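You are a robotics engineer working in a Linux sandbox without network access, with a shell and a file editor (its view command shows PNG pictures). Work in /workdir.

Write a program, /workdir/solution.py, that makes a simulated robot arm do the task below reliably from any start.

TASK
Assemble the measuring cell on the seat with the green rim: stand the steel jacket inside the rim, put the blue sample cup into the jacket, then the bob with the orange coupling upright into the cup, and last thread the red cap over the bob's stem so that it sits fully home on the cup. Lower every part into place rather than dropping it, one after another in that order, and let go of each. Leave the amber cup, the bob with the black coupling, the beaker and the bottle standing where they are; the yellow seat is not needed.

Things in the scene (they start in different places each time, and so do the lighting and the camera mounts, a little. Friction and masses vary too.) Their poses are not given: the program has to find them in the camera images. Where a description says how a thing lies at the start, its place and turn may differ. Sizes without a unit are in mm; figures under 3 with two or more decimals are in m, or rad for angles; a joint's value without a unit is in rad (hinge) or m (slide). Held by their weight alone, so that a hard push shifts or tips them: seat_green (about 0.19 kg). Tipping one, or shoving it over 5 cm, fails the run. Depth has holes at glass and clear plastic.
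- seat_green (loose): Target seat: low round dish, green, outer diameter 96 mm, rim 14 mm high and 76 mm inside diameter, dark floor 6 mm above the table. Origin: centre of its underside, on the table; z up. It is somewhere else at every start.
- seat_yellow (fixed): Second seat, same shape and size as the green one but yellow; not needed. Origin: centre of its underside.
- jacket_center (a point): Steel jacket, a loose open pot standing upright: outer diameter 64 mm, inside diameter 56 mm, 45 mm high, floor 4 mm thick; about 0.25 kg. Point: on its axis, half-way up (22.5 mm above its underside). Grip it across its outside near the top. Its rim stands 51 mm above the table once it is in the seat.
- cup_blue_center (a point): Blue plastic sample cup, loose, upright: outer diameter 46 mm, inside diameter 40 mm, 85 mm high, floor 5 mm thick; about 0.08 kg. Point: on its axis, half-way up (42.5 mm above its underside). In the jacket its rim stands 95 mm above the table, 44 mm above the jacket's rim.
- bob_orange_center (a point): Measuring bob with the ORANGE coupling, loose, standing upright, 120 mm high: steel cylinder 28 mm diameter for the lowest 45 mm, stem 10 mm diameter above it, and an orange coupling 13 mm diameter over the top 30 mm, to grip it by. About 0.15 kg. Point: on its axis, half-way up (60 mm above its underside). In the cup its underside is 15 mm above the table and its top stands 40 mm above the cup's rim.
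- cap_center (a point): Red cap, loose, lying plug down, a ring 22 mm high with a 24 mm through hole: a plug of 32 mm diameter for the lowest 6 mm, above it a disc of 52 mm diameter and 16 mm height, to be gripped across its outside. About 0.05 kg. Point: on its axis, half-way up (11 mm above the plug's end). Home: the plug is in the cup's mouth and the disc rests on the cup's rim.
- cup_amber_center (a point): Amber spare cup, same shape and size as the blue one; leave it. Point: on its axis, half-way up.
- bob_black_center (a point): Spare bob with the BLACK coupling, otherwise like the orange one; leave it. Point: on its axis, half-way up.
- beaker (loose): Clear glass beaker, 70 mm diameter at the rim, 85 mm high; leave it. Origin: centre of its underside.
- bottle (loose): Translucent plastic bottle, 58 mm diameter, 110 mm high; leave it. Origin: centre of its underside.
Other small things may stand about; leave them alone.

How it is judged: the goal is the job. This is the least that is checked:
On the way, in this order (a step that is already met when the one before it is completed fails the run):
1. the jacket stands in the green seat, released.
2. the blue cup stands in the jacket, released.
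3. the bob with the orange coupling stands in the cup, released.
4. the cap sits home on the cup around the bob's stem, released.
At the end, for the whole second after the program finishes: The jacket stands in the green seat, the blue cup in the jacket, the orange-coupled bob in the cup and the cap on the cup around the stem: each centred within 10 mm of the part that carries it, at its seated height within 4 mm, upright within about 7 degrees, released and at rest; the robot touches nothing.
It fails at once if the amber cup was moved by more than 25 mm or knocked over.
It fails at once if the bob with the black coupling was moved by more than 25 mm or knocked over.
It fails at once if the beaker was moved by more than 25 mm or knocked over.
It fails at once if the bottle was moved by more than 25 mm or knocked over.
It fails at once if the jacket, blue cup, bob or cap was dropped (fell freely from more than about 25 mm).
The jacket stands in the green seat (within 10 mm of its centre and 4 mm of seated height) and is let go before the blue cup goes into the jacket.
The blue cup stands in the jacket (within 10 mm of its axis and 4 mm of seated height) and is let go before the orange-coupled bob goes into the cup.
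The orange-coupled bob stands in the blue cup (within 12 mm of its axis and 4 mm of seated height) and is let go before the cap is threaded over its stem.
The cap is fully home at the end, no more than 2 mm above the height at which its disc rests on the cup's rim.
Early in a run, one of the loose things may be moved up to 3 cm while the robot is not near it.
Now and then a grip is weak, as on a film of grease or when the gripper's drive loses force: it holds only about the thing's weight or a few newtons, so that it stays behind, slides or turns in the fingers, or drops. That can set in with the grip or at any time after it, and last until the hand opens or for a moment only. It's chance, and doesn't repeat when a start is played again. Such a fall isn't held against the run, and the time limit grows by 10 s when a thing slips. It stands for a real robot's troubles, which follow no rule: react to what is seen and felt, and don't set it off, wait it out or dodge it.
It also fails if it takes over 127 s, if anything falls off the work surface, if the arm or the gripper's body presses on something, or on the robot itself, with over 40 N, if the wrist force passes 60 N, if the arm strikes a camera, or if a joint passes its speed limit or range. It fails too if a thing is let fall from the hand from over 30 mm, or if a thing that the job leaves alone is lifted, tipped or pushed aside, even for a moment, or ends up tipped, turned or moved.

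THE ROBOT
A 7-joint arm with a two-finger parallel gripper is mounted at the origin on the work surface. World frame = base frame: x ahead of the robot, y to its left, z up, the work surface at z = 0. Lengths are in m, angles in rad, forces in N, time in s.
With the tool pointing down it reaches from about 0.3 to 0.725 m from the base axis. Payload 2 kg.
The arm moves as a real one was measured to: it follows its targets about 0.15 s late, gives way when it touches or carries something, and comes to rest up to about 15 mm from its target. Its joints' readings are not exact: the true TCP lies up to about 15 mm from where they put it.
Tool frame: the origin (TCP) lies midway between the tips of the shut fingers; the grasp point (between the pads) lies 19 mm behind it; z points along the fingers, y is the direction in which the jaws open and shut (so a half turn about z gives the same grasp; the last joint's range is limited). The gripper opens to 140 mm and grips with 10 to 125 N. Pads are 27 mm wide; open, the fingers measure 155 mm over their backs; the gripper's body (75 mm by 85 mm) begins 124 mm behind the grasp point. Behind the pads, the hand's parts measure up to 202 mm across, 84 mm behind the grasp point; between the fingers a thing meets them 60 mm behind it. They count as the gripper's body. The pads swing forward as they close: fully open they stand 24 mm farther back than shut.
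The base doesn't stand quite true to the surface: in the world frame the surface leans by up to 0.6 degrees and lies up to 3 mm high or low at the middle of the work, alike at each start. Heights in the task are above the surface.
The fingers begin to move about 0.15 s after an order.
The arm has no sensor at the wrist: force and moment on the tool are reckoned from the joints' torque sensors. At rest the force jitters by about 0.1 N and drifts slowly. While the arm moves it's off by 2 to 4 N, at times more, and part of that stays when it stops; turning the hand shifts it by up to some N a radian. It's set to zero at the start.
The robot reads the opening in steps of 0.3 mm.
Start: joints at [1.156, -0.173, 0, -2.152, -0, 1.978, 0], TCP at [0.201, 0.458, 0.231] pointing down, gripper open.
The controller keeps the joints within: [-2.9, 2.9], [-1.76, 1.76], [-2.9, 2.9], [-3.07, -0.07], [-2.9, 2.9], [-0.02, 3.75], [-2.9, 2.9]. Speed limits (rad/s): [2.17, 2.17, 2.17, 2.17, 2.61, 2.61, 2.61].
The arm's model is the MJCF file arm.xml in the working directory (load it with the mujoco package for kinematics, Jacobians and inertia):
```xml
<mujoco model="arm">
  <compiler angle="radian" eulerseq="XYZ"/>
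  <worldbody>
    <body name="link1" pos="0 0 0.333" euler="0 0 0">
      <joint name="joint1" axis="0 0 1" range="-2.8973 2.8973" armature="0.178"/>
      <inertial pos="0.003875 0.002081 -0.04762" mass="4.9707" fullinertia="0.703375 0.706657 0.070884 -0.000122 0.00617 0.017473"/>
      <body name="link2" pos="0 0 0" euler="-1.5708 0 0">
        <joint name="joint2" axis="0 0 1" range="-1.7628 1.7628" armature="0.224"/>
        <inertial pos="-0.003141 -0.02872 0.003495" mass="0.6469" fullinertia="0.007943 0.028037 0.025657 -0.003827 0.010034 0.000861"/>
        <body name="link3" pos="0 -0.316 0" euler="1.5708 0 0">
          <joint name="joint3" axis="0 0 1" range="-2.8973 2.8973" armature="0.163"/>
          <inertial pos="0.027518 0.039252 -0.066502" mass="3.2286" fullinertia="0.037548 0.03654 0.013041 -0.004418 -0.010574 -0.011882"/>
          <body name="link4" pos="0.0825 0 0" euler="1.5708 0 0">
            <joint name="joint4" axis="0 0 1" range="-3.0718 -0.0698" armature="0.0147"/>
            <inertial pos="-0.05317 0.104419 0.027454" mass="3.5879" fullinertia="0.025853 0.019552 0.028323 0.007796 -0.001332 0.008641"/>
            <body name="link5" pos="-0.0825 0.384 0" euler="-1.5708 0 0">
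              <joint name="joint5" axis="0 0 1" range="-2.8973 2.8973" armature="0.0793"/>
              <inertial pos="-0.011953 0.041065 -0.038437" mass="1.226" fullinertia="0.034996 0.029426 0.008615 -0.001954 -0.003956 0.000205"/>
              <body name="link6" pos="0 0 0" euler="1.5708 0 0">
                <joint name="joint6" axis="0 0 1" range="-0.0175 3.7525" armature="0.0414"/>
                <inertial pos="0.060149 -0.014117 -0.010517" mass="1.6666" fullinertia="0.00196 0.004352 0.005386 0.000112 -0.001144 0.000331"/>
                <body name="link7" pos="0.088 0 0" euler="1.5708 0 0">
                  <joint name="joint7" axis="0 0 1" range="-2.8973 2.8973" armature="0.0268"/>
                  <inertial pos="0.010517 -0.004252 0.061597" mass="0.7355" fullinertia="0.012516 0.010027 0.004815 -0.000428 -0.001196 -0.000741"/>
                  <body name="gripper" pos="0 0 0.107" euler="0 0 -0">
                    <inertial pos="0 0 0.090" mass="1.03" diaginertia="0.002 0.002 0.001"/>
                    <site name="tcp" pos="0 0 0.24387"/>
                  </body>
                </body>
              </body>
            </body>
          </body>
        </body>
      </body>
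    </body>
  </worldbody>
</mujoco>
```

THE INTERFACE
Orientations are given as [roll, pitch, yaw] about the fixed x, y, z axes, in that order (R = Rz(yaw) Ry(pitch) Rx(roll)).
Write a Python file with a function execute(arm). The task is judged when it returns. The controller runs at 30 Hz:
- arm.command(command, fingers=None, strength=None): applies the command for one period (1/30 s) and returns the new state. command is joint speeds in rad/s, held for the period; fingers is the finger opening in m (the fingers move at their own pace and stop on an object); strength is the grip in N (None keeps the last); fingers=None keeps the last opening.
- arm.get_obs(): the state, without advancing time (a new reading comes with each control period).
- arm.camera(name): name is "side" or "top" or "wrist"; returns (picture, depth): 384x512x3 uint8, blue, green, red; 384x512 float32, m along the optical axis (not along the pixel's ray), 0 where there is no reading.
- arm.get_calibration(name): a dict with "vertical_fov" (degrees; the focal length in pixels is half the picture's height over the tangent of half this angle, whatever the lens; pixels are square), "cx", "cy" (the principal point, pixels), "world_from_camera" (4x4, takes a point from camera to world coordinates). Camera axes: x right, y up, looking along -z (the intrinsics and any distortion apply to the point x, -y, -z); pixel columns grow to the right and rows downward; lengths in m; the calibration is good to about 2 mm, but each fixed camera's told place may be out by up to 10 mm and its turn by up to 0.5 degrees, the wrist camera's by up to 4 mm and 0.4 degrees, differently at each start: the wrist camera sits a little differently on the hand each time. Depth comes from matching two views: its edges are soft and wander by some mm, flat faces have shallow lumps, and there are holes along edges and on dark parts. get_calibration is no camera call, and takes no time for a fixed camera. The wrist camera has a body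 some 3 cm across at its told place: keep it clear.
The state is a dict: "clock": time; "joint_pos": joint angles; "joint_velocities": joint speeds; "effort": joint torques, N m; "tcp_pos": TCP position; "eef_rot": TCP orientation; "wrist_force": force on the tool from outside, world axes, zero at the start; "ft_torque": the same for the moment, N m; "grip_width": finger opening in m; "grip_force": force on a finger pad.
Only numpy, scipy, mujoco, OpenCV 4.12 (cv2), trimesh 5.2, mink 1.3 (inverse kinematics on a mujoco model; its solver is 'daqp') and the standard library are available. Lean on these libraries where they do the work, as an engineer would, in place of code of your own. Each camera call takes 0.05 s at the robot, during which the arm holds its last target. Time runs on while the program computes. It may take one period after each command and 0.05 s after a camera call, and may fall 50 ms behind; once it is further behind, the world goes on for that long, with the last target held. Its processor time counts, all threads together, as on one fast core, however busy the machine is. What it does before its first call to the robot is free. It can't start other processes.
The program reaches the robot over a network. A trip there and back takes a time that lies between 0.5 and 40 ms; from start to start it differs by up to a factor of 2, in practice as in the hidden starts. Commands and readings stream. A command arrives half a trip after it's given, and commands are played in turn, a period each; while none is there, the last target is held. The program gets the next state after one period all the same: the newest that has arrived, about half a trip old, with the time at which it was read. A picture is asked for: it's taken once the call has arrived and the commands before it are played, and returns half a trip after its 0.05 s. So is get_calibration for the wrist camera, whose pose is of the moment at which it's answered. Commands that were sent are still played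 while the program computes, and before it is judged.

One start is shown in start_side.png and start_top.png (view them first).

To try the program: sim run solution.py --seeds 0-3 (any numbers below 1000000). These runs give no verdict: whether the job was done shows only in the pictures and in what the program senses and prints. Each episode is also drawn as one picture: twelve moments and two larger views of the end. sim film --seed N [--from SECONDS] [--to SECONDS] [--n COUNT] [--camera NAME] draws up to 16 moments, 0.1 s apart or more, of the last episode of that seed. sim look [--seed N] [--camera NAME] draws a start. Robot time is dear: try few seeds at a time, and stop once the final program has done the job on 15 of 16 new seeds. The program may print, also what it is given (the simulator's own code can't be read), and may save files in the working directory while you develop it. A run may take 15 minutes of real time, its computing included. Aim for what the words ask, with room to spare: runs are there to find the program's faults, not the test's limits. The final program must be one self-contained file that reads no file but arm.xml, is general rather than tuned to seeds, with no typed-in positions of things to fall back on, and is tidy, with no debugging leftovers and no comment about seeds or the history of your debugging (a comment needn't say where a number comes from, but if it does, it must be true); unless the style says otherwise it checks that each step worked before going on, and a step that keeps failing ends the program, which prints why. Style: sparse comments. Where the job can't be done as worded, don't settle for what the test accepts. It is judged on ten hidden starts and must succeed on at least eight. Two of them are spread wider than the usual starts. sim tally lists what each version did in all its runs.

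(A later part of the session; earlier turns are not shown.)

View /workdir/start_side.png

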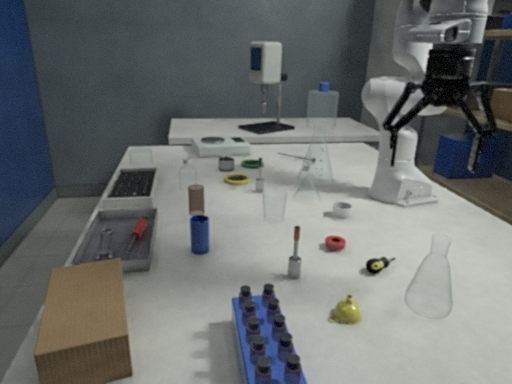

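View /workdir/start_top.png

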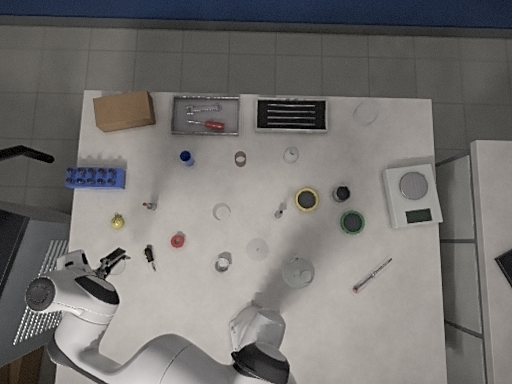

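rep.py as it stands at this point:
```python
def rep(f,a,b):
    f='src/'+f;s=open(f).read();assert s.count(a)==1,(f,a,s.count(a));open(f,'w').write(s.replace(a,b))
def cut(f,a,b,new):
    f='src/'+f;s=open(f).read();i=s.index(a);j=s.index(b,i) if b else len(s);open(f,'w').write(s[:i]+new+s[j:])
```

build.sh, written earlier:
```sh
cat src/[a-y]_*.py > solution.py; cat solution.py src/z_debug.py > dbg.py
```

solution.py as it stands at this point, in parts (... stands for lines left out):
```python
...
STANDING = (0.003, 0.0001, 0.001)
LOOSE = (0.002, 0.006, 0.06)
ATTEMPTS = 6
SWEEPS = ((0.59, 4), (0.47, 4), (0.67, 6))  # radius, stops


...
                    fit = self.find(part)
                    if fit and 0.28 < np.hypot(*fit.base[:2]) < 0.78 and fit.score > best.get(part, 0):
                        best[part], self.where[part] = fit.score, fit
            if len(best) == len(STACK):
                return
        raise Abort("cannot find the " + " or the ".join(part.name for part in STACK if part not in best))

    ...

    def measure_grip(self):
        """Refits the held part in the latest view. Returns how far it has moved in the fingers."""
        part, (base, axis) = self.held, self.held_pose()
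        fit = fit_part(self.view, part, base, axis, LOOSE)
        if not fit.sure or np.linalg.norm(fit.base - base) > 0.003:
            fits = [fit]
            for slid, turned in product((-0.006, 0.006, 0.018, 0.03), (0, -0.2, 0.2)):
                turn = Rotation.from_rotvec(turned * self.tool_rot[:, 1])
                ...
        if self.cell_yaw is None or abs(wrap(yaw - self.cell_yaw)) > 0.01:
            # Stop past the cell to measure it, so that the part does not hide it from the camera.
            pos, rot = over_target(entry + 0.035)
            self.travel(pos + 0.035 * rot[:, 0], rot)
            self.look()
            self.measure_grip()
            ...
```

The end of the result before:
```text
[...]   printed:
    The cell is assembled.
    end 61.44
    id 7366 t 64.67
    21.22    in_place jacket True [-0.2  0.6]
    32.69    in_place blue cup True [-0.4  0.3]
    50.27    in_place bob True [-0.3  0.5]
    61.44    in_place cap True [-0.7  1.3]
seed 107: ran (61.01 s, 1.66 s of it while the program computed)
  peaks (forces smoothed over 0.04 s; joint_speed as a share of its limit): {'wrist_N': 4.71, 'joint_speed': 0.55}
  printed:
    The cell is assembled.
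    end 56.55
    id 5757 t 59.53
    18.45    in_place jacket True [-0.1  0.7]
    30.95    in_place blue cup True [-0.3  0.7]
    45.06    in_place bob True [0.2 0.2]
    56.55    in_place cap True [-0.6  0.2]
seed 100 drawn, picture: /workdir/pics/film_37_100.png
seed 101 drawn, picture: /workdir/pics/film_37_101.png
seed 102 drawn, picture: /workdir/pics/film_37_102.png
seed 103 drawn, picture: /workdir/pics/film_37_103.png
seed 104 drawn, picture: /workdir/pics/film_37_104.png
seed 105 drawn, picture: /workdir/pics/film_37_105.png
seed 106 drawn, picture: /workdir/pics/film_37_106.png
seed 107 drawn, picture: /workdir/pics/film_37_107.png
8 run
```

```bash
cd /workdir; cat > ba.py <<'E'
exec(open('dev.py').read())
R=[];M=[]
for k in sys.argv[1:]:
    D=loadr(k);g=[cv2.cvtColor(x[90:330,70:440],cv2.COLOR_BGR2GRAY).astype(np.float32) for x in (D['before'][0],D['after'][0])]
    g=[cv2.GaussianBlur(x,(0,0),.6) for x in g];g=[np.clip(128+3*(x-cv2.medianBlur(np.uint8(x),31)),0,255) for x in g]
    im=cv2.resize(np.uint8(np.dstack([g[1],g[1],g[0]])),None,fx=1.8,fy=1.8,interpolation=cv2.INTER_CUBIC);cv2.putText(im,k,(5,20),0,.7,(0,255,255));R.append(im)
    H=[h for n,r,h in D['routes'] if n];im=mapim(H[0])
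    for n,r,h in D['routes']:
        if n:
            px=((r[:,:2]-Obstacles.CORNER[:2])/.006);cv2.polylines(im,[np.int32(np.c_[251-px[:,1],145-px[:,0]]*3-1.5)],False,dict(j=(200,200,200),bl=(255,80,0),bo=(0,160,255),c=(0,0,255))[n[:2] if n[0]=='b' else n[0]])
    M.append(im[:,45:-45])
    print(k,[(n,int(((r[:,2]-PART[n].grip_at)>.06).mean()*100),int((r[:,2].max()-PART[n].grip_at)*1e3)) for n,r,h in D['routes'] if n and len(r)>12],'room',min(int(e.split()[-1]) for e in D['ev'] if 'room' in e and 'yaw' in e))
cv2.imwrite('m.png',grid(R,3));cv2.imwrite('m2.png',grid(M,3))
E
python ba.py 9025 357 824 9298 7842 8535 7366 5757; sed -n '/^56.61/,/^72/p' data/r357.txt | grep -v " fit "
```

View /workdir/m.png

View /workdir/m2.png

```text
9025 [('jacket', 0, 50), ('blue cup', 24, 76), ('bob', 20, 117), ('cap', 69, 155)] room 47
357 [('jacket', 0, 46), ('blue cup', 13, 76), ('bob', 55, 117), ('cap', 50, 155), ('cap', 66, 155)] room 26
824 [('jacket', 0, 46), ('blue cup', 46, 76), ('bob', 34, 117), ('cap', 64, 155)] room 27
9298 [('jacket', 3, 60), ('jacket', 26, 60), ('blue cup', 33, 76), ('bob', 37, 117), ('cap', 100, 155)] room 17
7842 [('jacket', 21, 80), ('blue cup', 50, 76), ('bob', 50, 118), ('cap', 35, 155)] room 27
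8535 [('jacket', 61, 190), ('blue cup', 15, 76), ('bob', 28, 117), ('cap', 35, 155)] room 26
7366 [('jacket', 54, 100), ('blue cup', 53, 77), ('bob', 20, 117), ('cap', 81, 155)] room 0
5757 [('jacket', 0, 46), ('blue cup', 40, 77), ('bob', 26, 118), ('cap', 76, 155)] room 30
56.61 !! take_hold the grip on the cap is weak
56.61 recover cap
57.01 pick cap
57.01    yaw -0.74 room 26
57.01    route 15 z [77. 77. 77.]
58.14    travelled [530.3 334.5  77. ]
58.27    yaw -0.74 room 29
61.01    grip [ 0.2 -0.   6.8] [0.1 0. ] w 48.8 f 36.4 held at [531.2 335.1  11.7]
61.01 place cap
61.01    yaw -0.0 room 80
61.01    route 875 z [ 37.  37.  67.  82.  77.  37.  37. 111. 164.]
62.96 !! follow the grip on the cap gave way
62.96 recover cap
62.96 set_down
62.96    route 40 z [77. 77. 76. 76. 74. 72. 70. 67.]
63.52    travelled [491.8 192.   67.3]
64.22 lower  
65.76    lowered short -3.4 lag [-0.1 -0.2 -2.2]
65.76 release
67.06 pick cap
67.06    yaw 0.23 room 26
67.06    route 15 z [77. 77. 77.]
68.62    travelled [492. 192.  77.]
68.76    yaw 0.23 room 26
71.53    grip [-0.1 -0.1  6.8] [0.1 0. ] w 50.2 f 34.8 held at [493.1 191.1  11.7]
71.53 place cap
71.53    yaw -0.0 room 80
71.53    route 670 z [ 76.  86.  77.  74.  37.  37.  72. 139. 164.]
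75.94    travelled [ 595.9 -325.3  163.8]
76.54    grip [-0.6 -0.   6.8] [0.2 0. ] w 49.9 f 34.8 held at [ 594.1 -325.1  153.2]
77.17 lower  
79.33    lowered short -0.3 lag [-0.1 -0.2 -3. ]
79.33    grip [-1.1  0.1  6.8] [0.1 0.1] w 50.2 f 35.0 held at [ 595.5 -325.1   88.8]
79.33 release
80.58    in_place cap True [-0.8  0.8]
```

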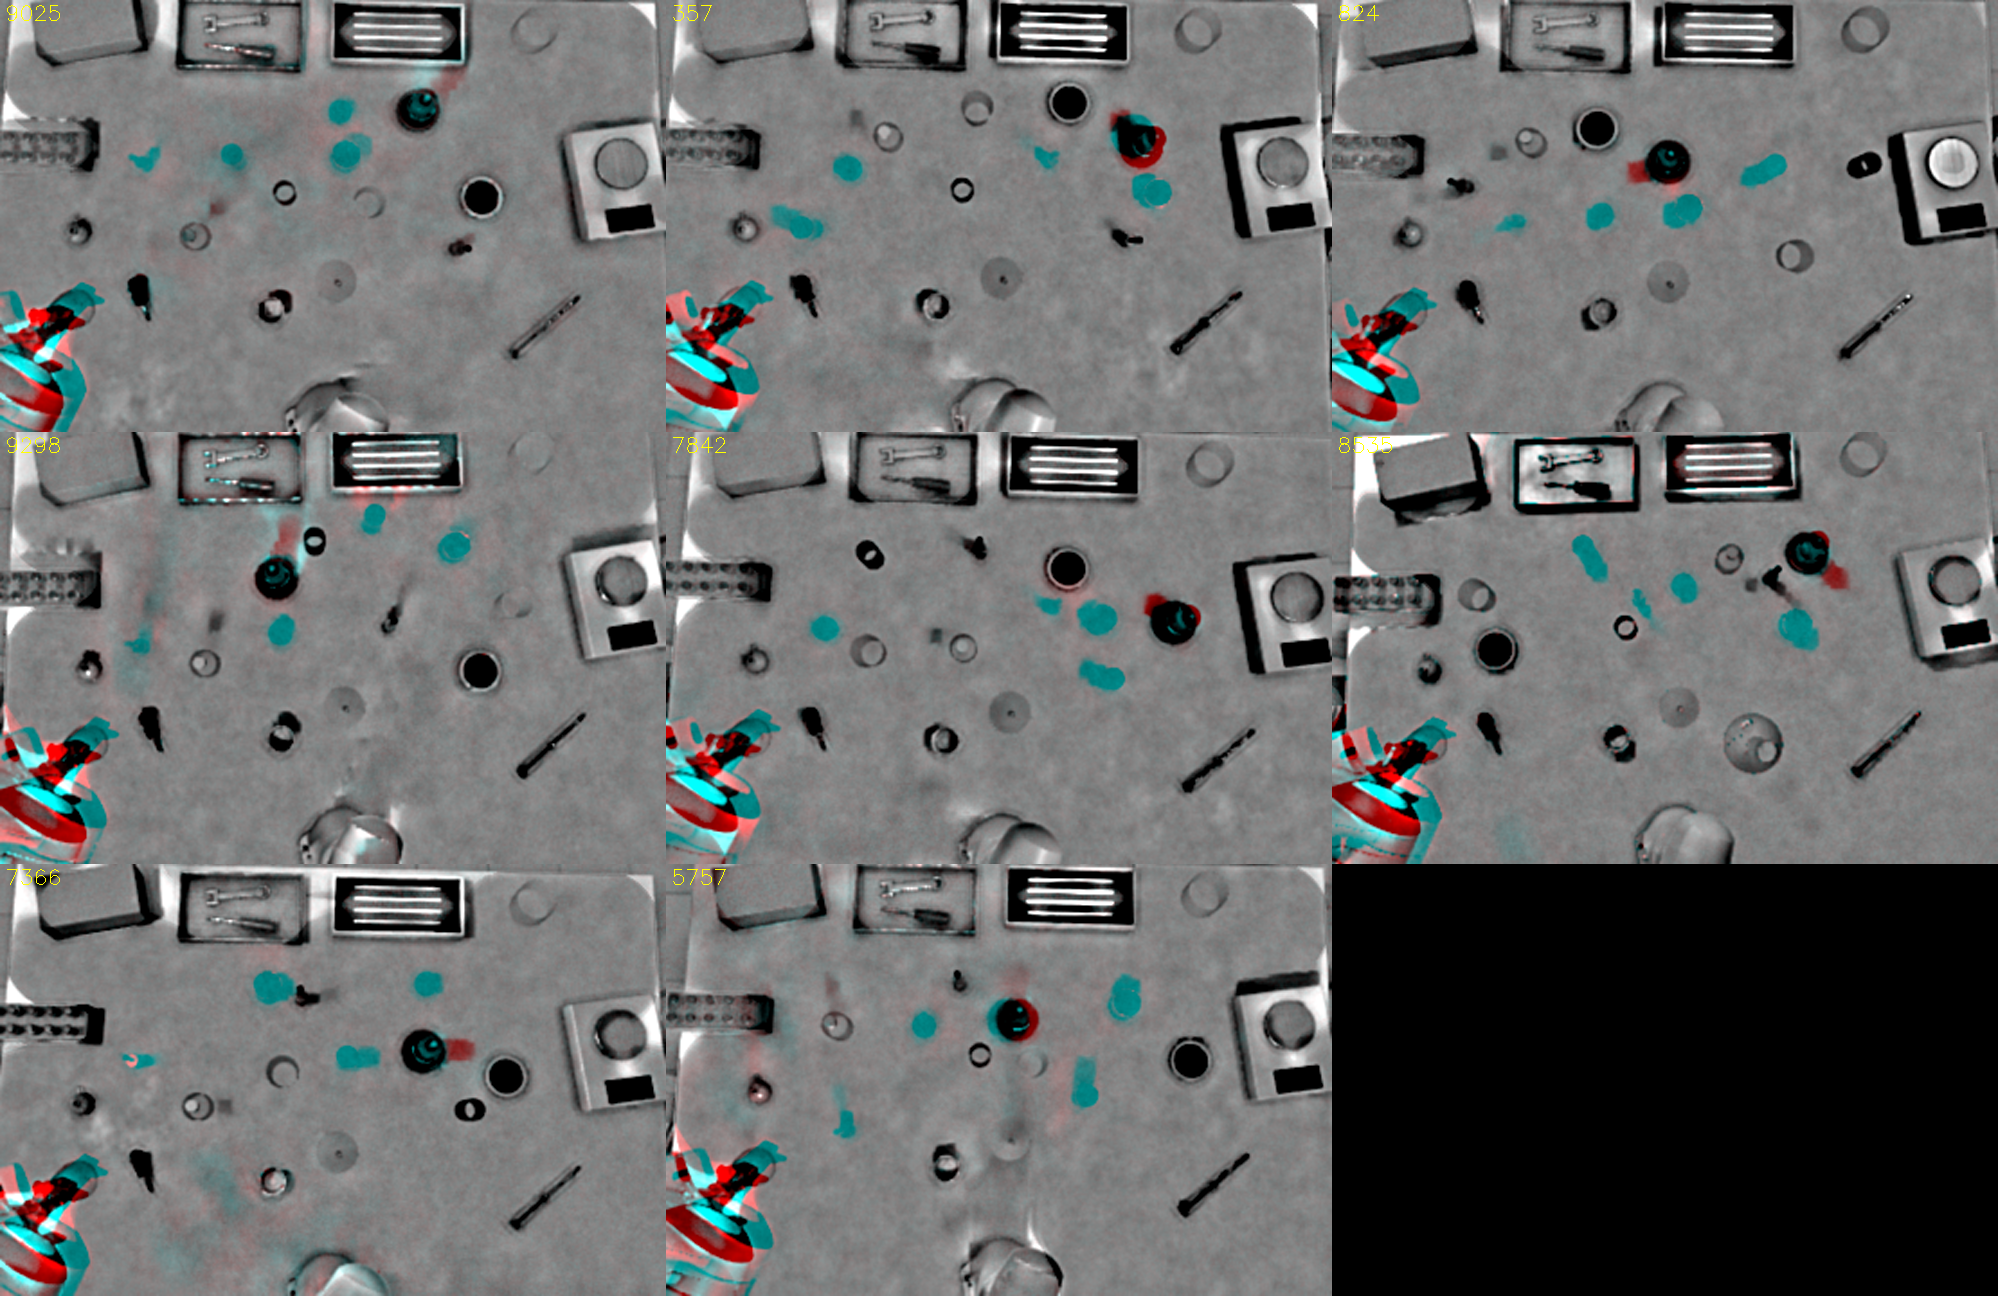

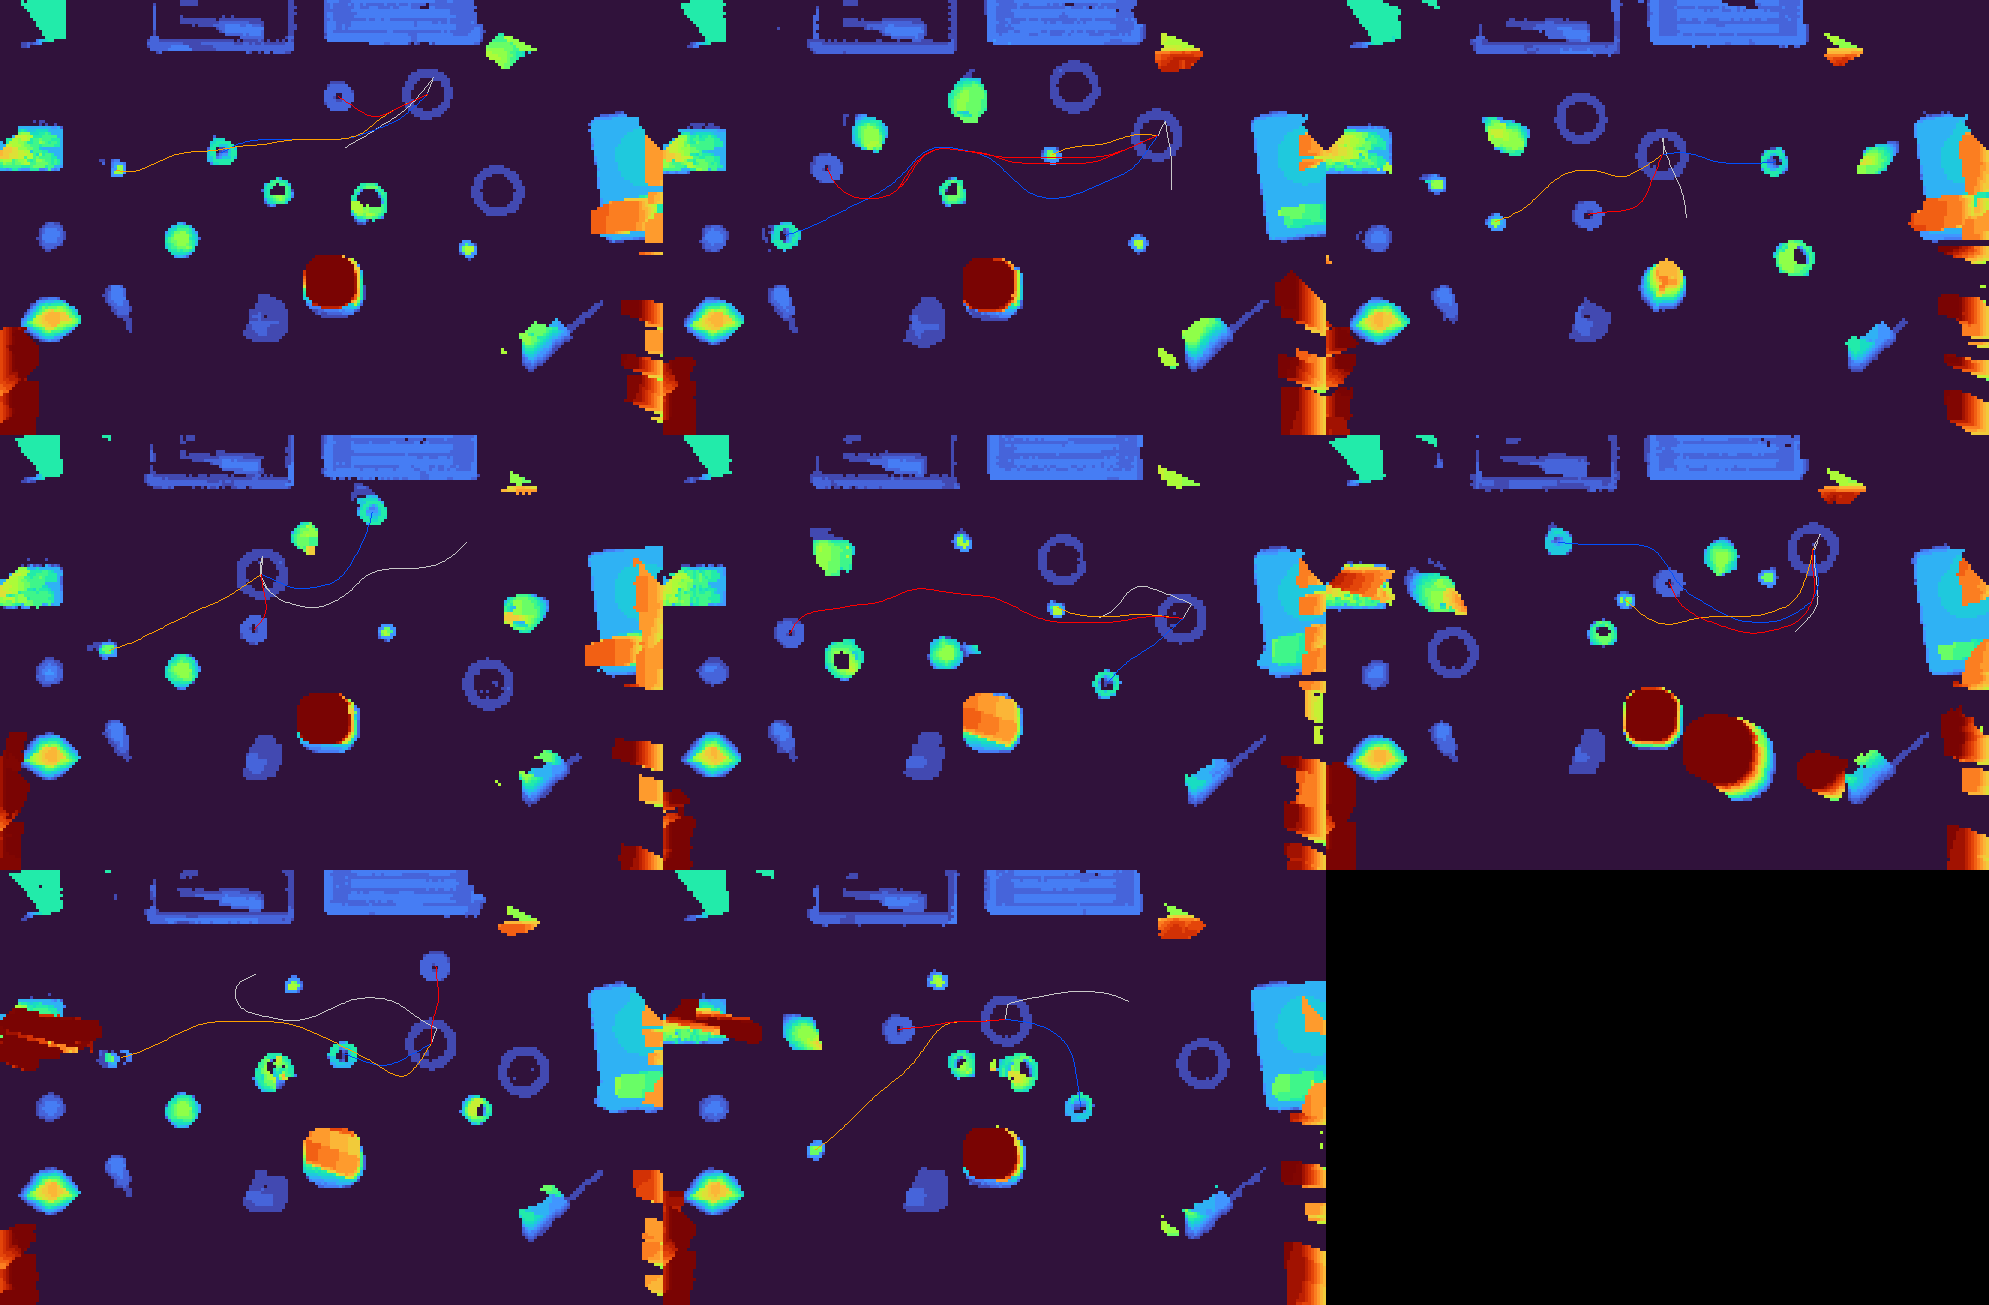

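```bash
cd /workdir; grep "fit.*green" data/r357.txt data/r5757.txt | cut -c1-75; grep -m8 -A6 "pick bob" data/r7366.txt | cut -c1-100; python - <<'E'
from rep import *
f='d_task.py'
rep(f,"((0.59, 4), (0.47, 4), (0.67, 6))","((0.61, 4), (0.45, 4), (0.67, 6))")
rep(f,"            if len(best) == len(STACK):\n","            if len(best) == len(STACK) and sweep != SWEEPS[0]:\n")
rep(f,"        part, (base, axis) = self.held, self.held_pose()\n","        part, (base, axis) = self.held, self.held_pose()\n        if not self.gripping():\n            raise Failure(f\"the {part.name} slipped from the fingers\")\n")
rep(f,"self.travel(pos + 0.035 * rot[:, 0], rot)","self.travel(pos + np.clip(0.74 - np.hypot(*pos[:2]), 0.015, 0.035) * rot[:, 0], rot)")
E
sh build.sh; wc -l solution.py; awk 'length>120' solution.py | wc -l; cat solution.py
```

```text
data/r357.txt:3.27      fit 5 green seat [ 596.7 -323.4    0. ] d [-1.3 -1.
data/r357.txt:4.78      fit 6 green seat [ 596.3 -324.5   -0. ] d [ 1.  -1.
data/r357.txt:6.23      fit 7 green seat [ 594.7 -325.4   -0. ] d [ 0.9  1.
data/r357.txt:13.12      fit 13 green seat [ 596.5 -327.4   -0. ] d [-1.2  
data/r357.txt:14.49      fit 14 green seat [ 597.3 -327.3   -0. ] d [0.8 0.
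data/r5757.txt:1.75      fit 4 green seat [563.1   4.   -0. ] d [ 1.4 -1.  
data/r5757.txt:3.3      fit 5 green seat [566.1 -19.2  -0. ] d [ 1.1 -0.5 -
data/r5757.txt:4.78      fit 6 green seat [565.8 -21.4  -0. ] d [ 0.5 -1.  
data/r5757.txt:6.24      fit 7 green seat [564.6 -23.7  -0. ] d [ 0.7  0.3 
data/r5757.txt:13.53      fit 13 green seat [567.9 -21.7  -0. ] d [ 0.3 -1.
data/r5757.txt:15.01      fit 14 green seat [568.8 -21.6  -0.1] d [ 0.9  0.
32.69 pick bob
32.69    yaw 0.01 room 0
32.69    route 690 z [135. 135. 139. 166. 194. 221. 249. 277. 297.]
34.93    travelled [488.  443.3 297. ]
35.13      fit 23 bob [491.7 419.8  -0. ] d [ 0.6  0.5 -0. ] ax [-0.  -0.  57.3] e1.00 v0.59 s1.00 m
35.13    yaw 0.04 room 47
35.13    route 35 z [297. 297. 297. 296. 296. 295. 295.]
1290 solution.py
8
"""Assembles the measuring cell: jacket, blue cup, orange bob and cap on the green seat."""
from collections import deque
from dataclasses import dataclass
from itertools import chain, product

import cv2
import mink
import mujoco
import numpy as np
from scipy import ndimage, sparse
from scipy.interpolate import CubicSpline
from scipy.spatial.transform import Rotation

DT = 1 / 30
UP = np.array([0.0, 0.0, 1.0])
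FULL_OPENING = 0.14
PAD_WIDTH = 0.027
TABLE_GREY = 150

# The arm's impedance and joint friction, fitted to recorded free motion.
JOINT_K = np.diag([40.0, 30, 50, 25, 35, 25, 10])
JOINT_D = np.diag([4.0, 6, 5, 5, 3, 2, 1])
FLANGE_K = np.diag([750.0] * 3 + [15.0] * 3)
FLANGE_D = np.diag([37.0] * 3 + [2.0] * 3)
FRICTION = np.array([0.9, 1.5, 0.8, 0.68, 0.92, 0.85, 0.38])
TORQUE_BIAS = np.array([-0.27, -0.8, 0.0, 0.55, 0.09, 0.0, -0.05])
MAX_COMMAND = np.array([2.0] * 4 + [2.4] * 3)


class Failure(Exception):
    """A step went wrong and may be tried again."""


class Abort(Exception):
    """The job cannot go on."""


def unit(v):
    return v / np.linalg.norm(v)


def wrap(a):
    return (a + np.pi) % (2 * np.pi) - np.pi


def bearing(p):
    return np.arctan2(p[1], p[0])


def turn_between(a, b):
    axis = np.cross(a, b)
    sine = np.linalg.norm(axis)
    axis = axis / sine if sine > 1e-9 else np.array([1.0, 0, 0])
    return Rotation.from_rotvec(axis * np.arctan2(sine, a @ b)).as_matrix()


def hand_down(yaw, normal=UP):
    c, s = np.cos(yaw), np.sin(yaw)
    return turn_between(UP, normal) @ np.array([[c, s, 0], [s, -c, 0], [0, 0, -1.0]])


def yaw_of(rot):
    level = turn_between(rot[:, 2], -UP) @ rot
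    return bearing(level[:, 0])


def ease(s):
    s = np.clip(s, 0, 1)
    return s ** 3 * (10 - 15 * s + 6 * s * s)


def line(start, goal):
    """A straight path between two poses, as a function of 0..1."""
    turn = Rotation.from_matrix(goal[1] @ start[1].T).as_rotvec()
    return lambda s: (start[0] + s * (goal[0] - start[0]), Rotation.from_rotvec(s * turn).as_matrix() @ start[1])


def through(points, start_rot, goal_rot):
    """A path through evenly spaced points. The hand turns with the base, which keeps joint 7 in range."""
    def split(pos, rot):
        yaw = yaw_of(rot)
        return np.r_[wrap(yaw - bearing(pos)), Rotation.from_matrix(hand_down(yaw).T @ rot).as_rotvec()]

    def pose(s):
        pos, turn = curve(s), a + s * (b - a)
        return pos, hand_down(bearing(pos) + turn[0]) @ Rotation.from_rotvec(turn[1:]).as_matrix()

    curve = CubicSpline(np.linspace(0, 1, len(points)), points)
    a, b = split(points[0], start_rot), split(points[-1], goal_rot)
    return pose


def arc(start, goal):
    """A path around the base between two poses."""
    radius, angle, z = np.linspace(*([np.hypot(*p[:2]), bearing(p), p[2]] for p in (start[0], goal[0])), 12).T
    return through(np.c_[radius * np.cos(angle), radius * np.sin(angle), z], start[1], goal[1])


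def run_length(points):
    return np.r_[0, np.cumsum(np.linalg.norm(np.diff(points, axis=0), axis=1) + 1e-9)]


def smooth(points, width, step=0.005):
    """The polyline resampled evenly, with its corners rounded and its ends kept."""
    run = run_length(points)
    marks = np.linspace(0, run[-1], int(run[-1] / step) + 3)
    points = np.stack([np.interp(marks, run, column) for column in points.T], axis=1)
    pad = int(4 * width / step) + 1
    padded = np.pad(points, ((pad, pad), (0, 0)), "reflect", reflect_type="odd")
    return ndimage.gaussian_filter1d(padded, width / step, axis=0)[pad:-pad]


class Motion:
    """Follows tool poses, making up for the arm's lag, friction and load."""

    def __init__(self, arm):
        self.model = mujoco.MjModel.from_xml_path("arm.xml")
        self.data = mujoco.MjData(self.model)
        self.config, self.trial = mink.Configuration(self.model), mink.Configuration(self.model)
        self.reach = mink.FrameTask("tcp", "site", 1.0, 0.5, lm_damping=1e-3)
        self.elbow = mink.PostureTask(self.model, np.array([0, 0, 0.03, 0, 0, 0, 0]))
        self.elbow.set_target(np.zeros(7))
        self.limits = [mink.ConfigurationLimit(self.model, min_distance_from_limits=0.08)]
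        self.arm = arm
        self.obs = arm.get_obs()
        self.target = self.obs["joint_pos"].copy()
        self.config.update(self.target)
        self.refs = deque([self.target.copy()] * 5, maxlen=5)
        self.pos, self.rot = self.tool()
        self.integral = np.zeros(7)
        self.weight = 0.0
        self.compliant = False
        self.lag = np.zeros(3)
        self.fingers = self.strength = None

    def tool(self):
        return self.obs["tcp_pos"].copy(), Rotation.from_euler("xyz", self.obs["eef_rot"]).as_matrix()

    def solve(self, config, pos, rot, rounds):
        self.reach.set_target(mink.SE3.from_rotation_and_translation(mink.SO3.from_matrix(rot), pos))
        for _ in range(rounds):
            step = mink.solve_ik(config, [self.reach, self.elbow], 1.0, "daqp", 1e-5, limits=self.limits)
            config.integrate_inplace(step, 1.0)
        return config.q.copy()

    def step(self, pos=None, rot=None):
        if pos is not None:
            self.pos, self.rot = pos, self.rot if rot is None else rot
            self.refs.append(self.solve(self.config, self.pos, self.rot, 2))
        else:
            self.refs.append(self.refs[-1])
        model, data, q = self.model, self.data, self.refs
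        speed = (q[-1] - q[-3]) / (2 * DT)
        accel = np.clip((q[-1] - 2 * q[-2] + q[-3]) / DT ** 2, -6, 6)
        error = q[0] - self.obs["joint_pos"]

        data.qpos[:], data.qvel[:] = self.obs["joint_pos"], 0
        mujoco.mj_forward(model, data)
        flange, tip, inertial = np.zeros((6, 7)), np.zeros((3, 7)), np.zeros(7)
        mujoco.mj_jacBody(model, data, flange[:3], flange[3:], model.nbody - 1)
        mujoco.mj_jacSite(model, data, tip, None, 0)
        mujoco.mj_mulM(model, data, inertial, accel)
        stiffness = JOINT_K + flange.T @ FLANGE_K @ flange
        damping = JOINT_D + flange.T @ FLANGE_D @ flange
        self.lag = tip @ error

        # When compliant, height error is left uncorrected, so that contact stops the hand gently.
        if self.compliant:
            error = error - np.linalg.pinv(np.vstack([tip, flange[3:]]))[:, 2] * self.lag[2]
        if np.abs(speed).max() < 0.6:
            self.integral += DT * (2.0 * stiffness @ error - 0.3 * self.integral)
            self.integral = np.clip(self.integral, -1.5 * FRICTION, 1.5 * FRICTION)
        torque = (0.3 * stiffness @ error + damping @ speed + inertial + TORQUE_BIAS + self.integral + self.weight * tip[2]
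                  + 0.85 * FRICTION * np.tanh(speed / 0.015 + error / 0.0012))
        goal = q[-2] + np.linalg.solve(stiffness, torque)
        command = (goal - self.target) / DT
        command /= max(1.0, np.max(np.abs(command) / MAX_COMMAND))
        self.target += command * DT
        self.obs = self.arm.command(command, fingers=self.fingers, strength=self.strength)

    def wait(self, seconds):
        for _ in range(round(seconds / DT)):
            self.step()

    def settle(self, tolerance=0.0015, longest=0.8):
        self.wait(0.15)
        for _ in range(round(longest / DT)):
            if np.linalg.norm(self.lag) < tolerance and np.abs(self.obs["joint_velocities"]).max() < 0.02:
                break
            self.step()

    def reaches(self, pos, rot, rounds=2):
        joints = self.solve(self.trial, pos, rot, rounds)
        return np.abs(self.reach.compute_error(self.trial)).max() < 0.003 and joints[5] > 0.7

    def schedule(self, path, speed, accel):
        """Progress along the path for each period, within the arm's limits. None if it is out of reach."""
        poses = [path(s) for s in np.linspace(0, 1, 9)]
        extent = run_length([np.r_[pos, 0.1 * rot.ravel()] for pos, rot in poses])[-1]
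        knots, rows = np.linspace(0, 1, 6 + int(extent / 0.012)), []
        self.trial.update(self.refs[-1])
        for s in knots:
            pos, rot = path(s)
            if not self.reaches(pos, rot):
                return None
            rows.append(np.r_[pos, self.trial.q])
        s, ds = np.linspace(0, 1, 300, retstep=True)
        slope, bend = (CubicSpline(knots, rows)(s, order) for order in (1, 2))
        tool_slope, tool_bend = (np.linalg.norm(d[:, :3], axis=1) + 1e-4 for d in (slope, bend))
        joint_slope, joint_bend = (np.abs(d[:, 3:] / MAX_COMMAND).max(axis=1) + 1e-4 for d in (slope, bend))
        rate = np.min([speed / tool_slope, 0.6 / joint_slope, np.sqrt(accel / tool_bend), np.sqrt(1.2 / joint_bend)], axis=0)
        gain = 2 * ds * np.minimum(accel / tool_slope, 1.7 / joint_slope)
        rate[[0, -1]] = 0
        for i, j in chain(zip(range(299), range(1, 300)), zip(range(299, 0, -1), range(298, -1, -1))):
            rate[j] = min(rate[j], (rate[i] ** 2 + gain[i]) ** 0.5)
        times = np.r_[0, np.cumsum(2 * ds / (rate[1:] + rate[:-1]))]
        return ndimage.uniform_filter1d(np.interp(np.arange(-2 * DT, times[-1] + 4 * DT, DT), times, s), 7, mode="nearest")


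class View:
    """One RGB-D picture, its pose corrected so that the table it shows is level at z = 0."""

    def __init__(self, picture, depth, calibration, level=True):
        self.depth, self.valid = depth, depth > 0
        self.focal = depth.shape[0] / 2 / np.tan(np.radians(calibration["vertical_fov"]) / 2)
        self.centre = np.array([calibration["cx"], calibration["cy"]])
        pose = np.array(calibration["world_from_camera"])
        self.rot, self.eye = pose[:3, :3] * [1, -1, -1], pose[:3, 3]
        cols, rows = ((np.arange(n) - c) / self.focal for n, c in zip(depth.shape[::-1], self.centre))
        local = cv2.merge([depth * np.float32(cols), depth * np.float32(rows)[:, None], depth])
        self.tilt, self.hand = np.eye(3), np.zeros(depth.shape, bool)
        if level:
            self.level(local[::6, ::6][self.valid[::6, ::6]] @ self.rot.T + self.eye)
        self.points = cv2.transform(local, np.c_[self.rot, self.eye])
        self.height = self.points[..., 2]
        table = picture[::6, ::6][(self.valid & (np.abs(self.height) < 0.004))[::6, ::6]]
        gain = TABLE_GREY / np.median(table, axis=0) if level else np.ones(3)
        self.picture = cv2.transform(picture, np.diag(gain))
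        self.hsv = cv2.cvtColor(cv2.GaussianBlur(self.picture, (3, 3), 0.7), cv2.COLOR_BGR2HSV)

    def level(self, p):
        p = p[(np.abs(p[:, 2]) < 0.05) & (np.hypot(p[:, 0], p[:, 1]) < 0.95) & (p[:, 0] > 0)]
        if len(p) < 200:
            raise Failure("the table is not in view")
        a = np.c_[p[:, :2], np.ones(len(p))]
        plane = np.array([0, 0, np.percentile(p[:, 2], 40)])
        for band in (0.02, 0.012, 0.007, 0.004, 0.003, 0.0025):
            near = np.abs(p[:, 2] - a @ plane) < band
            plane = np.linalg.lstsq(a[near], p[near, 2], rcond=None)[0]
        normal = unit(np.r_[-plane[:2], 1])
        self.tilt = turn_between(normal, UP)
        self.rot = self.tilt @ self.rot
        self.eye = np.r_[self.eye[:2], normal @ self.eye - plane[2] * normal[2]]

    def project(self, points):
        local = (points - self.eye) @ self.rot
        return local[..., :2] / np.maximum(local[..., 2:], 1e-3) * self.focal + self.centre, local[..., 2]

    def read(self, image, points):
        """The image's values where the points appear (0 outside it), and the points' depths."""
        pixels, ranges = self.project(points)
        u, v = np.round(pixels).astype(int).T
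        rows, cols = image.shape
        inside = (u >= 0) & (u < cols) & (v >= 0) & (v < rows)
        return image[v * inside, u * inside] * inside, ranges


def fingertip_offset(view):
    """Where the open fingertips appear, less where they are, for a view posed in the tool frame."""
    p = view.points[view.valid]
    p = p[(p[:, 2] > -0.065) & (p[:, 2] < -0.01) & (np.abs(p[:, 0]) < 0.025) & (np.abs(np.abs(p[:, 1]) - 0.07) < 0.015)]
    found = []
    for side in (p[p[:, 1] < 0], p[p[:, 1] > 0]):
        if len(side) < 100:
            raise Abort("the fingertips are not in the wrist camera's view")
        front = np.percentile(side[:, 0], 10)
        face = np.median(side[side[:, 0] > front + 0.005, 1])
        tip = np.percentile(side[np.abs(side[:, 1] - face) < 0.0007, 2], 99.5)
        found.append([front + PAD_WIDTH / 2, face, tip + setback(FULL_OPENING)])
    return np.mean(found, axis=0)


def setback(opening):
    """How far behind the TCP the fingertips stand at this opening."""
    return 0.0999 - np.sqrt(0.1 ** 2 - (opening / 2 - 0.005) ** 2)


def hand_boxes(opening):
    """The hand in the tool frame: rows of x range, range of |y|, and distance behind the TCP."""
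    half, back = opening / 2, setback(opening)
    return np.array([(-0.014, 0.014, half, half + 0.008, back - 0.004),
                     (-0.02, 0.02, 0, half + 0.022, back + 0.048),
                     (-0.02, 0.02, 0, max(half + 0.036, 0.064), back + 0.062),
                     (-0.04, 0.04, 0, 0.064, 0.138),
                     (-0.1, 0.045, 0, 0.07, 0.2)])


def hand_points(opening):
    """Points that fill the hand and the wrist, in the tool frame."""
    def spread(a, b):
        return np.linspace(a, b, int((b - a) / 0.02) + 2)

    boxes = [*hand_boxes(opening), (-0.09, 0.09, 0, 0.09, 0.31)]
    return np.array([(x, side * y, -z) for x0, x1, y0, y1, behind in boxes for x, y, side, z in
                     product(spread(x0, x1), spread(y0, y1), (1, -1), spread(behind + 0.004, behind + 0.055))])


class Obstacles:
    """The space that no picture has seen through. This includes glass, which gives no depth."""

    CELL = np.array([0.006, 0.006, 0.01])
    CORNER = np.array([0.0, -0.75, 0.012])
    LEVELS = CORNER[2] + np.arange(28) * CELL[2]

    def __init__(self):
< truncated lines 336-998 >
..._hold(self, part, fit, strength):
        """Shuts the fingers on the part, lifts it a little and checks that it has come along."""
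        self.motion.settle()
        self.motion.strength = strength
        for opening in 2 * part.grip_radius + np.arange(0.006, -0.008, -0.002):
            self.motion.fingers = opening
            self.motion.step()
        self.set_fingers(0.0)
        if abs(self.motion.obs["grip_width"] - 2 * part.grip_radius) > 0.005:
            raise Failure(f"the fingers did not close on the {part.name}")
        if self.grip_is_weak():
            raise Failure(f"the grip on the {part.name} is weak")
        pos, rot = self.pose()
        self.held, self.grip = part, ((fit.base - pos) @ rot, fit.axis @ rot)
        self.motion.weight = 9.81 * part.mass
        self.move(pos + UP * 0.012, speed=0.08)
        self.look()
        if self.measure_grip() > 0.003 or self.grip_is_weak():
            self.lower(pos + UP * (fit.base[2] + 0.012 - self.held_pose()[0][2]), rot)
            self.release()
            raise Failure(f"the {part.name} slides in the fingers")
        self.obstacles.remove(fit.at(part.top / 2), part.radius + 0.013, fit.base[2] + 0.004)

    def grip_is_weak(self):
        return self.motion.obs["grip_force"] < 0.6 * self.motion.strength

    def free_places(self, shape):
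        """Places on the table, nearest first, at which the shape touches nothing."""
        xy = self.obstacles.xy
        free = (self.obstacles.ceiling(shape) <= 0) & (np.abs(np.linalg.norm(xy, axis=2) - 0.54) < 0.15)
        xy = xy[free & (np.abs(xy[..., 1]) < 0.48)]
        if not len(xy):
            raise Abort("there is no free place on the table")
        return xy[np.linalg.norm(xy - self.pose()[0][:2], axis=1).argsort()]

    def stand_at(self, place, yaw):
        part = self.held
        self.lower(*self.hand_pose_for(np.r_[place, 0], yaw))
        self.release()
        self.where[part] = Fit(np.r_[place, 0], UP)
        self.obstacles.add(part, self.where[part].base)
        self.withdraw(part.top + 0.04)

    def set_down(self):
        """Puts the held part on the table close by, to be gripped afresh."""
        part, (pos, rot) = self.held, self.pose()
        drop, yaw = self.grip[0][2], yaw_of(rot)
        place = self.free_places([(part.radius + 0.016, 0), (part.grip_radius + 0.032, -drop), (0.08, -drop - 0.05)])[0]
        if np.linalg.norm(place - pos[:2]) > 0.006:
            self.travel(*self.hand_pose_for(np.r_[place, part.top - drop], yaw), wary=False)
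        self.move(*self.hand_pose_for(np.r_[place, min(self.pose()[0][2], part.top) - drop], yaw))
        self.stand_at(place, yaw)

    def release(self):
        part, self.held, self.motion.weight = self.held, None, 0.0
        opening = 2 * part.grip_radius + 0.02
        self.motion.compliant = True
        self.set_fingers(opening)
        self.motion.compliant = False
        if self.motion.obs["grip_width"] < opening - 0.004:
            raise Abort(f"the fingers did not let go of the {part.name}")

    def refind(self, part, old):
        """The part's pose in the latest view, near where it was."""
        fit = None
        if abs(old.base[2]) < 0.003 and old.axis[2] > 0.998:
            fit = self.find(part, near=old.base)
        fit = fit or find_anyhow(self.view, part, old)
        if not fit:
            del self.where[part]
            raise Failure(f"the {part.name} is not where it was seen")
        self.where[part] = fit
        return fit

    def pick(self, part):
        opening = 2 * part.grip_radius + 0.026
        depth = part.grip_at - setback(2 * part.grip_radius)
        self.motion.fingers = opening
        fit = self.where[part]
        yaw = bearing(fit.base) + wrap(yaw_of(self.motion.rot) - bearing(self.motion.pos)) / 2
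        yaw, _ = self.best_yaw(fit.at(depth), opening, part.radius, yaw)
        for _ in range(3):
            self.travel(fit.at(part.top + 0.05), hand_down(yaw))
            self.look_around()
            old, old_yaw, fit = fit, yaw, self.refind(part, fit)
            yaw, room = self.best_yaw(fit.at(depth), opening, part.radius, yaw)
            if np.linalg.norm(fit.base - old.base) < 0.01 and abs(wrap(yaw - old_yaw)) < 0.2:
                break
        if room < 0.002:
            raise Failure(f"there is no room for the fingers around the {part.name}")
        if fit.axis[2] < 0.5:
            raise Failure(f"the {part.name} has fallen over")
        rot = hand_down(yaw, fit.axis)
        self.move(fit.at(part.top + 0.012), rot, 0.3)
        self.look()
        old, fit = fit, self.refind(part, fit)
        if np.linalg.norm(fit.base - old.base) > 0.009:
            raise Failure(f"the {part.name} has moved")
        if np.linalg.norm(np.cross(self.pose()[0] - fit.base, fit.axis)) > 0.003:
            self.move(fit.at(part.top + 0.01), rot)
        self.move(fit.at(depth), rot, 0.12, force_limit=12)
        self.take_hold(part, fit, part.strength)

    def stand_up(self, part):
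        """Grips a part that lies on its side with the hand leaning, and leans the other way to stand it up."""
        def grasp(fit, lean, side):
            across = unit(np.cross(fit.axis, UP))
            ahead = Rotation.from_rotvec(-lean * across).apply(-UP)
            pos = fit.at(max(part.top - 0.016, 0.75 * part.top)) + 0.01 * ahead
            pos[2] = max(pos[2], 0.004 + PAD_WIDTH / 2 * np.sin(lean))
            return pos, np.c_[np.cross(side * across, ahead), side * across, ahead]

        opening, fit = 2 * part.grip_radius + 0.026, self.where[part]
        hand, middle = hand_points(opening), fit.at(part.top / 2)
        # Look from beyond one end, to tell the ends apart.
        eyes = [middle[:2] + side * 0.16 * fit.axis[:2] for side in (1, -1)]
        eye = min(eyes, key=lambda xy: abs(np.linalg.norm(xy) - 0.5))
        self.motion.fingers = FULL_OPENING
        self.travel(np.r_[unit(eye) * np.clip(np.linalg.norm(eye) + 0.074, 0.4, 0.69), 0.2], hand_down(bearing(eye)))
        self.look_around()
        fit = self.refind(part, fit)
        self.set_fingers(opening)
        if abs(fit.axis[2]) > 0.5:
            raise Failure(f"the {part.name} is no longer on its side")
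        for height in np.linspace(0, part.top, 8):
            self.obstacles.remove(fit.at(height), part.radius + 0.011, 0)
        ceiling = self.obstacles.ceiling([(0.012, 0)])
        for lean, side in product(np.radians([45, 35, 25, 15, 5]), (1, -1)):
            pos, rot = grasp(fit, lean, side)
            back = pos - (part.radius + 0.022) * rot[:, 2]
            if (abs(wrap(yaw_of(rot) - bearing(pos))) < 2 and self.has_room([(pos, rot), (back, rot)], hand, ceiling)
                    and self.swing(back, rot, hand, ceiling)):
                break
        else:
            raise Abort(f"there is no room to grip the fallen {part.name}")
        self.look()
        fit = self.refind(part, fit)
        pos, rot = grasp(fit, lean, side)
        self.move(pos - (part.radius + 0.02) * rot[:, 2], rot)
        self.move(pos, rot, 0.1, force_limit=12)
        self.take_hold(part, fit, 1.6 * part.strength)

        base, axis = self.grip
        rim = np.array([(x, y, z) for x, y in product((-0.8, 0.8), repeat=2) for z in (0, 0.5, 1)])
        hand_and_load = np.vstack([hand, base + rim * [part.radius, part.radius, part.top] @ turn_between(UP, axis).T])
        for place in self.free_places([(part.radius + 0.035, 0), (0.085, -part.grip_at - 0.05)])[:1200:30]:
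            for yaw in bearing(place) + np.array([1.6, -1.6, 1.2, -1.2, 2, -2, 0.7, -0.7, 2.4, -2.4, 0]):
                pos, rot = self.hand_pose_for(np.r_[place, 0], yaw)
                if self.has_room([(pos, rot)], hand, ceiling) and self.swing(pos + UP * 0.02, rot, hand_and_load, ceiling):
                    self.look()
                    self.measure_grip()
                    self.move(*self.hand_pose_for(np.r_[place, 0.012], yaw))
                    self.stand_at(place, yaw)
                    self.look_around()
                    if self.swing(np.r_[place, 0.2], hand_down(bearing(place)), hand, ceiling):
                        return
                    raise Abort("there is no room to straighten the hand")
        raise Abort(f"there is no room to stand the {part.name} up")

    def locate_carriers(self, part):
        for item in [CARRIER[part]] + [BOB] * (part is CAP):
            old = self.where[item]
            fit = self.find(item, item.seated, old.base, 0.05) or fit_part(self.view, item, old.base, UP, STANDING)
            if not fit.good:
                raise Failure(f"cannot see the {item.name}")
            self.where[item] = fit

    def target(self, part):
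        centre = self.where[CARRIER[part]].base
        if part is CAP:
            centre = centre + 0.4 * (self.where[BOB].at(BOB.top) - centre)
        return centre[:2]

    def is_over_cell(self):
        pos, rot = self.pose()
        return self.cell_yaw is not None and np.linalg.norm((pos + rot @ self.grip[0])[:2] - self.target(self.held)) < 0.004

    def place(self, part):
        def over_target(height):
            return self.hand_pose_for(np.r_[self.target(part), height], yaw)

        def cell_yaw(liked):
            tcp = np.r_[self.target(part), part.seated + self.grip[0][2]]
            return self.best_yaw(tcp, 2 * part.grip_radius + 0.02, SEAT.radius, liked)

        entry, carrier = stack_top(part), CARRIER[part]
        yaw, room = cell_yaw(bearing(self.target(part)) if self.cell_yaw is None else self.cell_yaw)
        if self.cell_yaw is None or abs(wrap(yaw - self.cell_yaw)) > 0.01:
            # Stop past the cell to measure it, so that the part does not hide it from the camera.
            pos, rot = over_target(entry + 0.035)
            self.travel(pos + np.clip(0.74 - np.hypot(*pos[:2]), 0.015, 0.035) * rot[:, 0], rot)
            self.look()
            self.measure_grip()
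            self.locate_carriers(part)
            yaw, room = cell_yaw(yaw)
        if room < 0.002:
            raise Failure("there is no room for the fingers at the seat")
        self.cell_yaw = yaw
        if not self.is_over_cell():
            self.travel(*over_target(entry + 0.02))
        self.move(*over_target(entry + 0.018))
        self.look()
        self.measure_grip()
        fit = fit_part(self.view, carrier, self.where[carrier].base, UP, STANDING)
        shift = np.linalg.norm(fit.base - self.where[carrier].base)
        if not fit.good or shift > 0.005:
            self.cell_yaw = None
            raise Failure(f"the {carrier.name} is not where it was seen")
        if part is not CAP:
            self.where[carrier] = fit
        self.move(*over_target(entry + 0.008))
        self.motion.settle(0.001, 0.4)

        self.lower(*over_target(part.seated))
        self.look(settle=False)
        self.measure_grip()
        short = self.held_pose()[0][2] - part.seated
        if short > 0.0025:
            self.withdraw(self.pose()[0][2] + max(entry + 0.02 - self.held_pose()[0][2], 0.01))
            self.cell_yaw = None
            raise Failure(f"the {part.name} stopped {short * 1000:.0f} mm above its place")
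        self.release()

    def inspect(self, part):
        """Whether the part sits in its place. Also measures the cell for the next part."""
        pos = np.r_[self.target(part), max(stack_top(part), part.seated + part.top) + 0.04]
        yaw = bearing(pos) if self.cell_yaw is None else self.cell_yaw
        self.withdraw(pos[2])
        if np.linalg.norm(self.pose()[0] - pos) > 0.02 or self.motion.rot[2, 2] > -0.99:
            self.travel(pos, hand_down(yaw))
        self.look_around()
        fit = self.find(part, part.seated, pos, 0.015)
        if not fit:
            return False
        fit = fit_part(self.view, part, fit.base, UP, (0.002, 0.004, 0.03))
        seated = (fit.good and np.linalg.norm((fit.base - self.where[CARRIER[part]].base)[:2]) < 0.008
                  and abs(fit.base[2] - part.seated) < (0.0015 if part is CAP else 0.003) and fit.axis[2] > np.cos(0.07))
        if seated:
            self.where[part], self.cell_yaw = fit, yaw
            self.obstacles.add(part, fit.base)
            cup = fit_part(self.view, CUP, self.where[CUP].base, UP, STANDING) if part is BOB else None
            if cup and cup.good:
                self.where[CUP] = cup
        else:
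            self.cell_yaw = None
        return seated

    def recover(self, part):
        """Leaves the hand either clear and empty, or holding the part firmly."""
        if self.gripping() and self.grip_is_weak() and self.is_over_cell():
            return
        try:
            if self.gripping() and not self.grip_is_weak():
                self.look()
                self.measure_grip()
                self.look()
                depth = part.top - self.grip[0][2]
                if self.measure_grip() < 0.0015 and depth > 0.4 * (part.top - part.grip_at) and self.grip[1][2] < -0.96:
                    return
        except Failure as reason:
            print(f"Then {reason}.")
        try:
            if self.gripping():
                self.set_down()
        except Failure as reason:
            if self.gripping():
                raise Abort(f"cannot put the {part.name} down: {reason}")
        if self.held:
            self.where.pop(part, None)
            self.cell_yaw = None
        self.held, self.motion.weight = None, 0.0
        self.set_fingers(2 * part.grip_radius + 0.026)

    def assemble(self, part):
        for _ in range(ATTEMPTS):
            try:
                if not self.held:
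                    if part not in self.where:
                        self.search(part)
                    home = np.r_[self.target(part), part.seated]
                    if np.linalg.norm(self.where[part].base - home) < 0.015 and self.inspect(part):
                        return
                    if self.where[part].axis[2] < -0.5:
                        raise Abort(f"the {part.name} has landed upside down")
                    if self.where[part].axis[2] < 0.5:
                        self.stand_up(part)
                    self.pick(part)
                self.place(part)
                if self.inspect(part):
                    return
                del self.where[part]
                raise Failure(f"the {part.name} is not seated")
            except Failure as reason:
                print(f"Trying again: {reason}.")
                self.recover(part)
        raise Abort(f"the {part.name} could not be put in place in {ATTEMPTS} attempts")

    def run(self):
        self.look_from_outside()
        self.look_around()
        self.survey()
        self.look_from_outside()
        for part in STACK[1:]:
            self.assemble(part)


def execute(arm):
    cv2.setNumThreads(1)
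    try:
        Assembler(arm).run()
        print("The cell is assembled.")
    except (Abort, Failure) as reason:
        print(f"Stopped: {reason}.")
```

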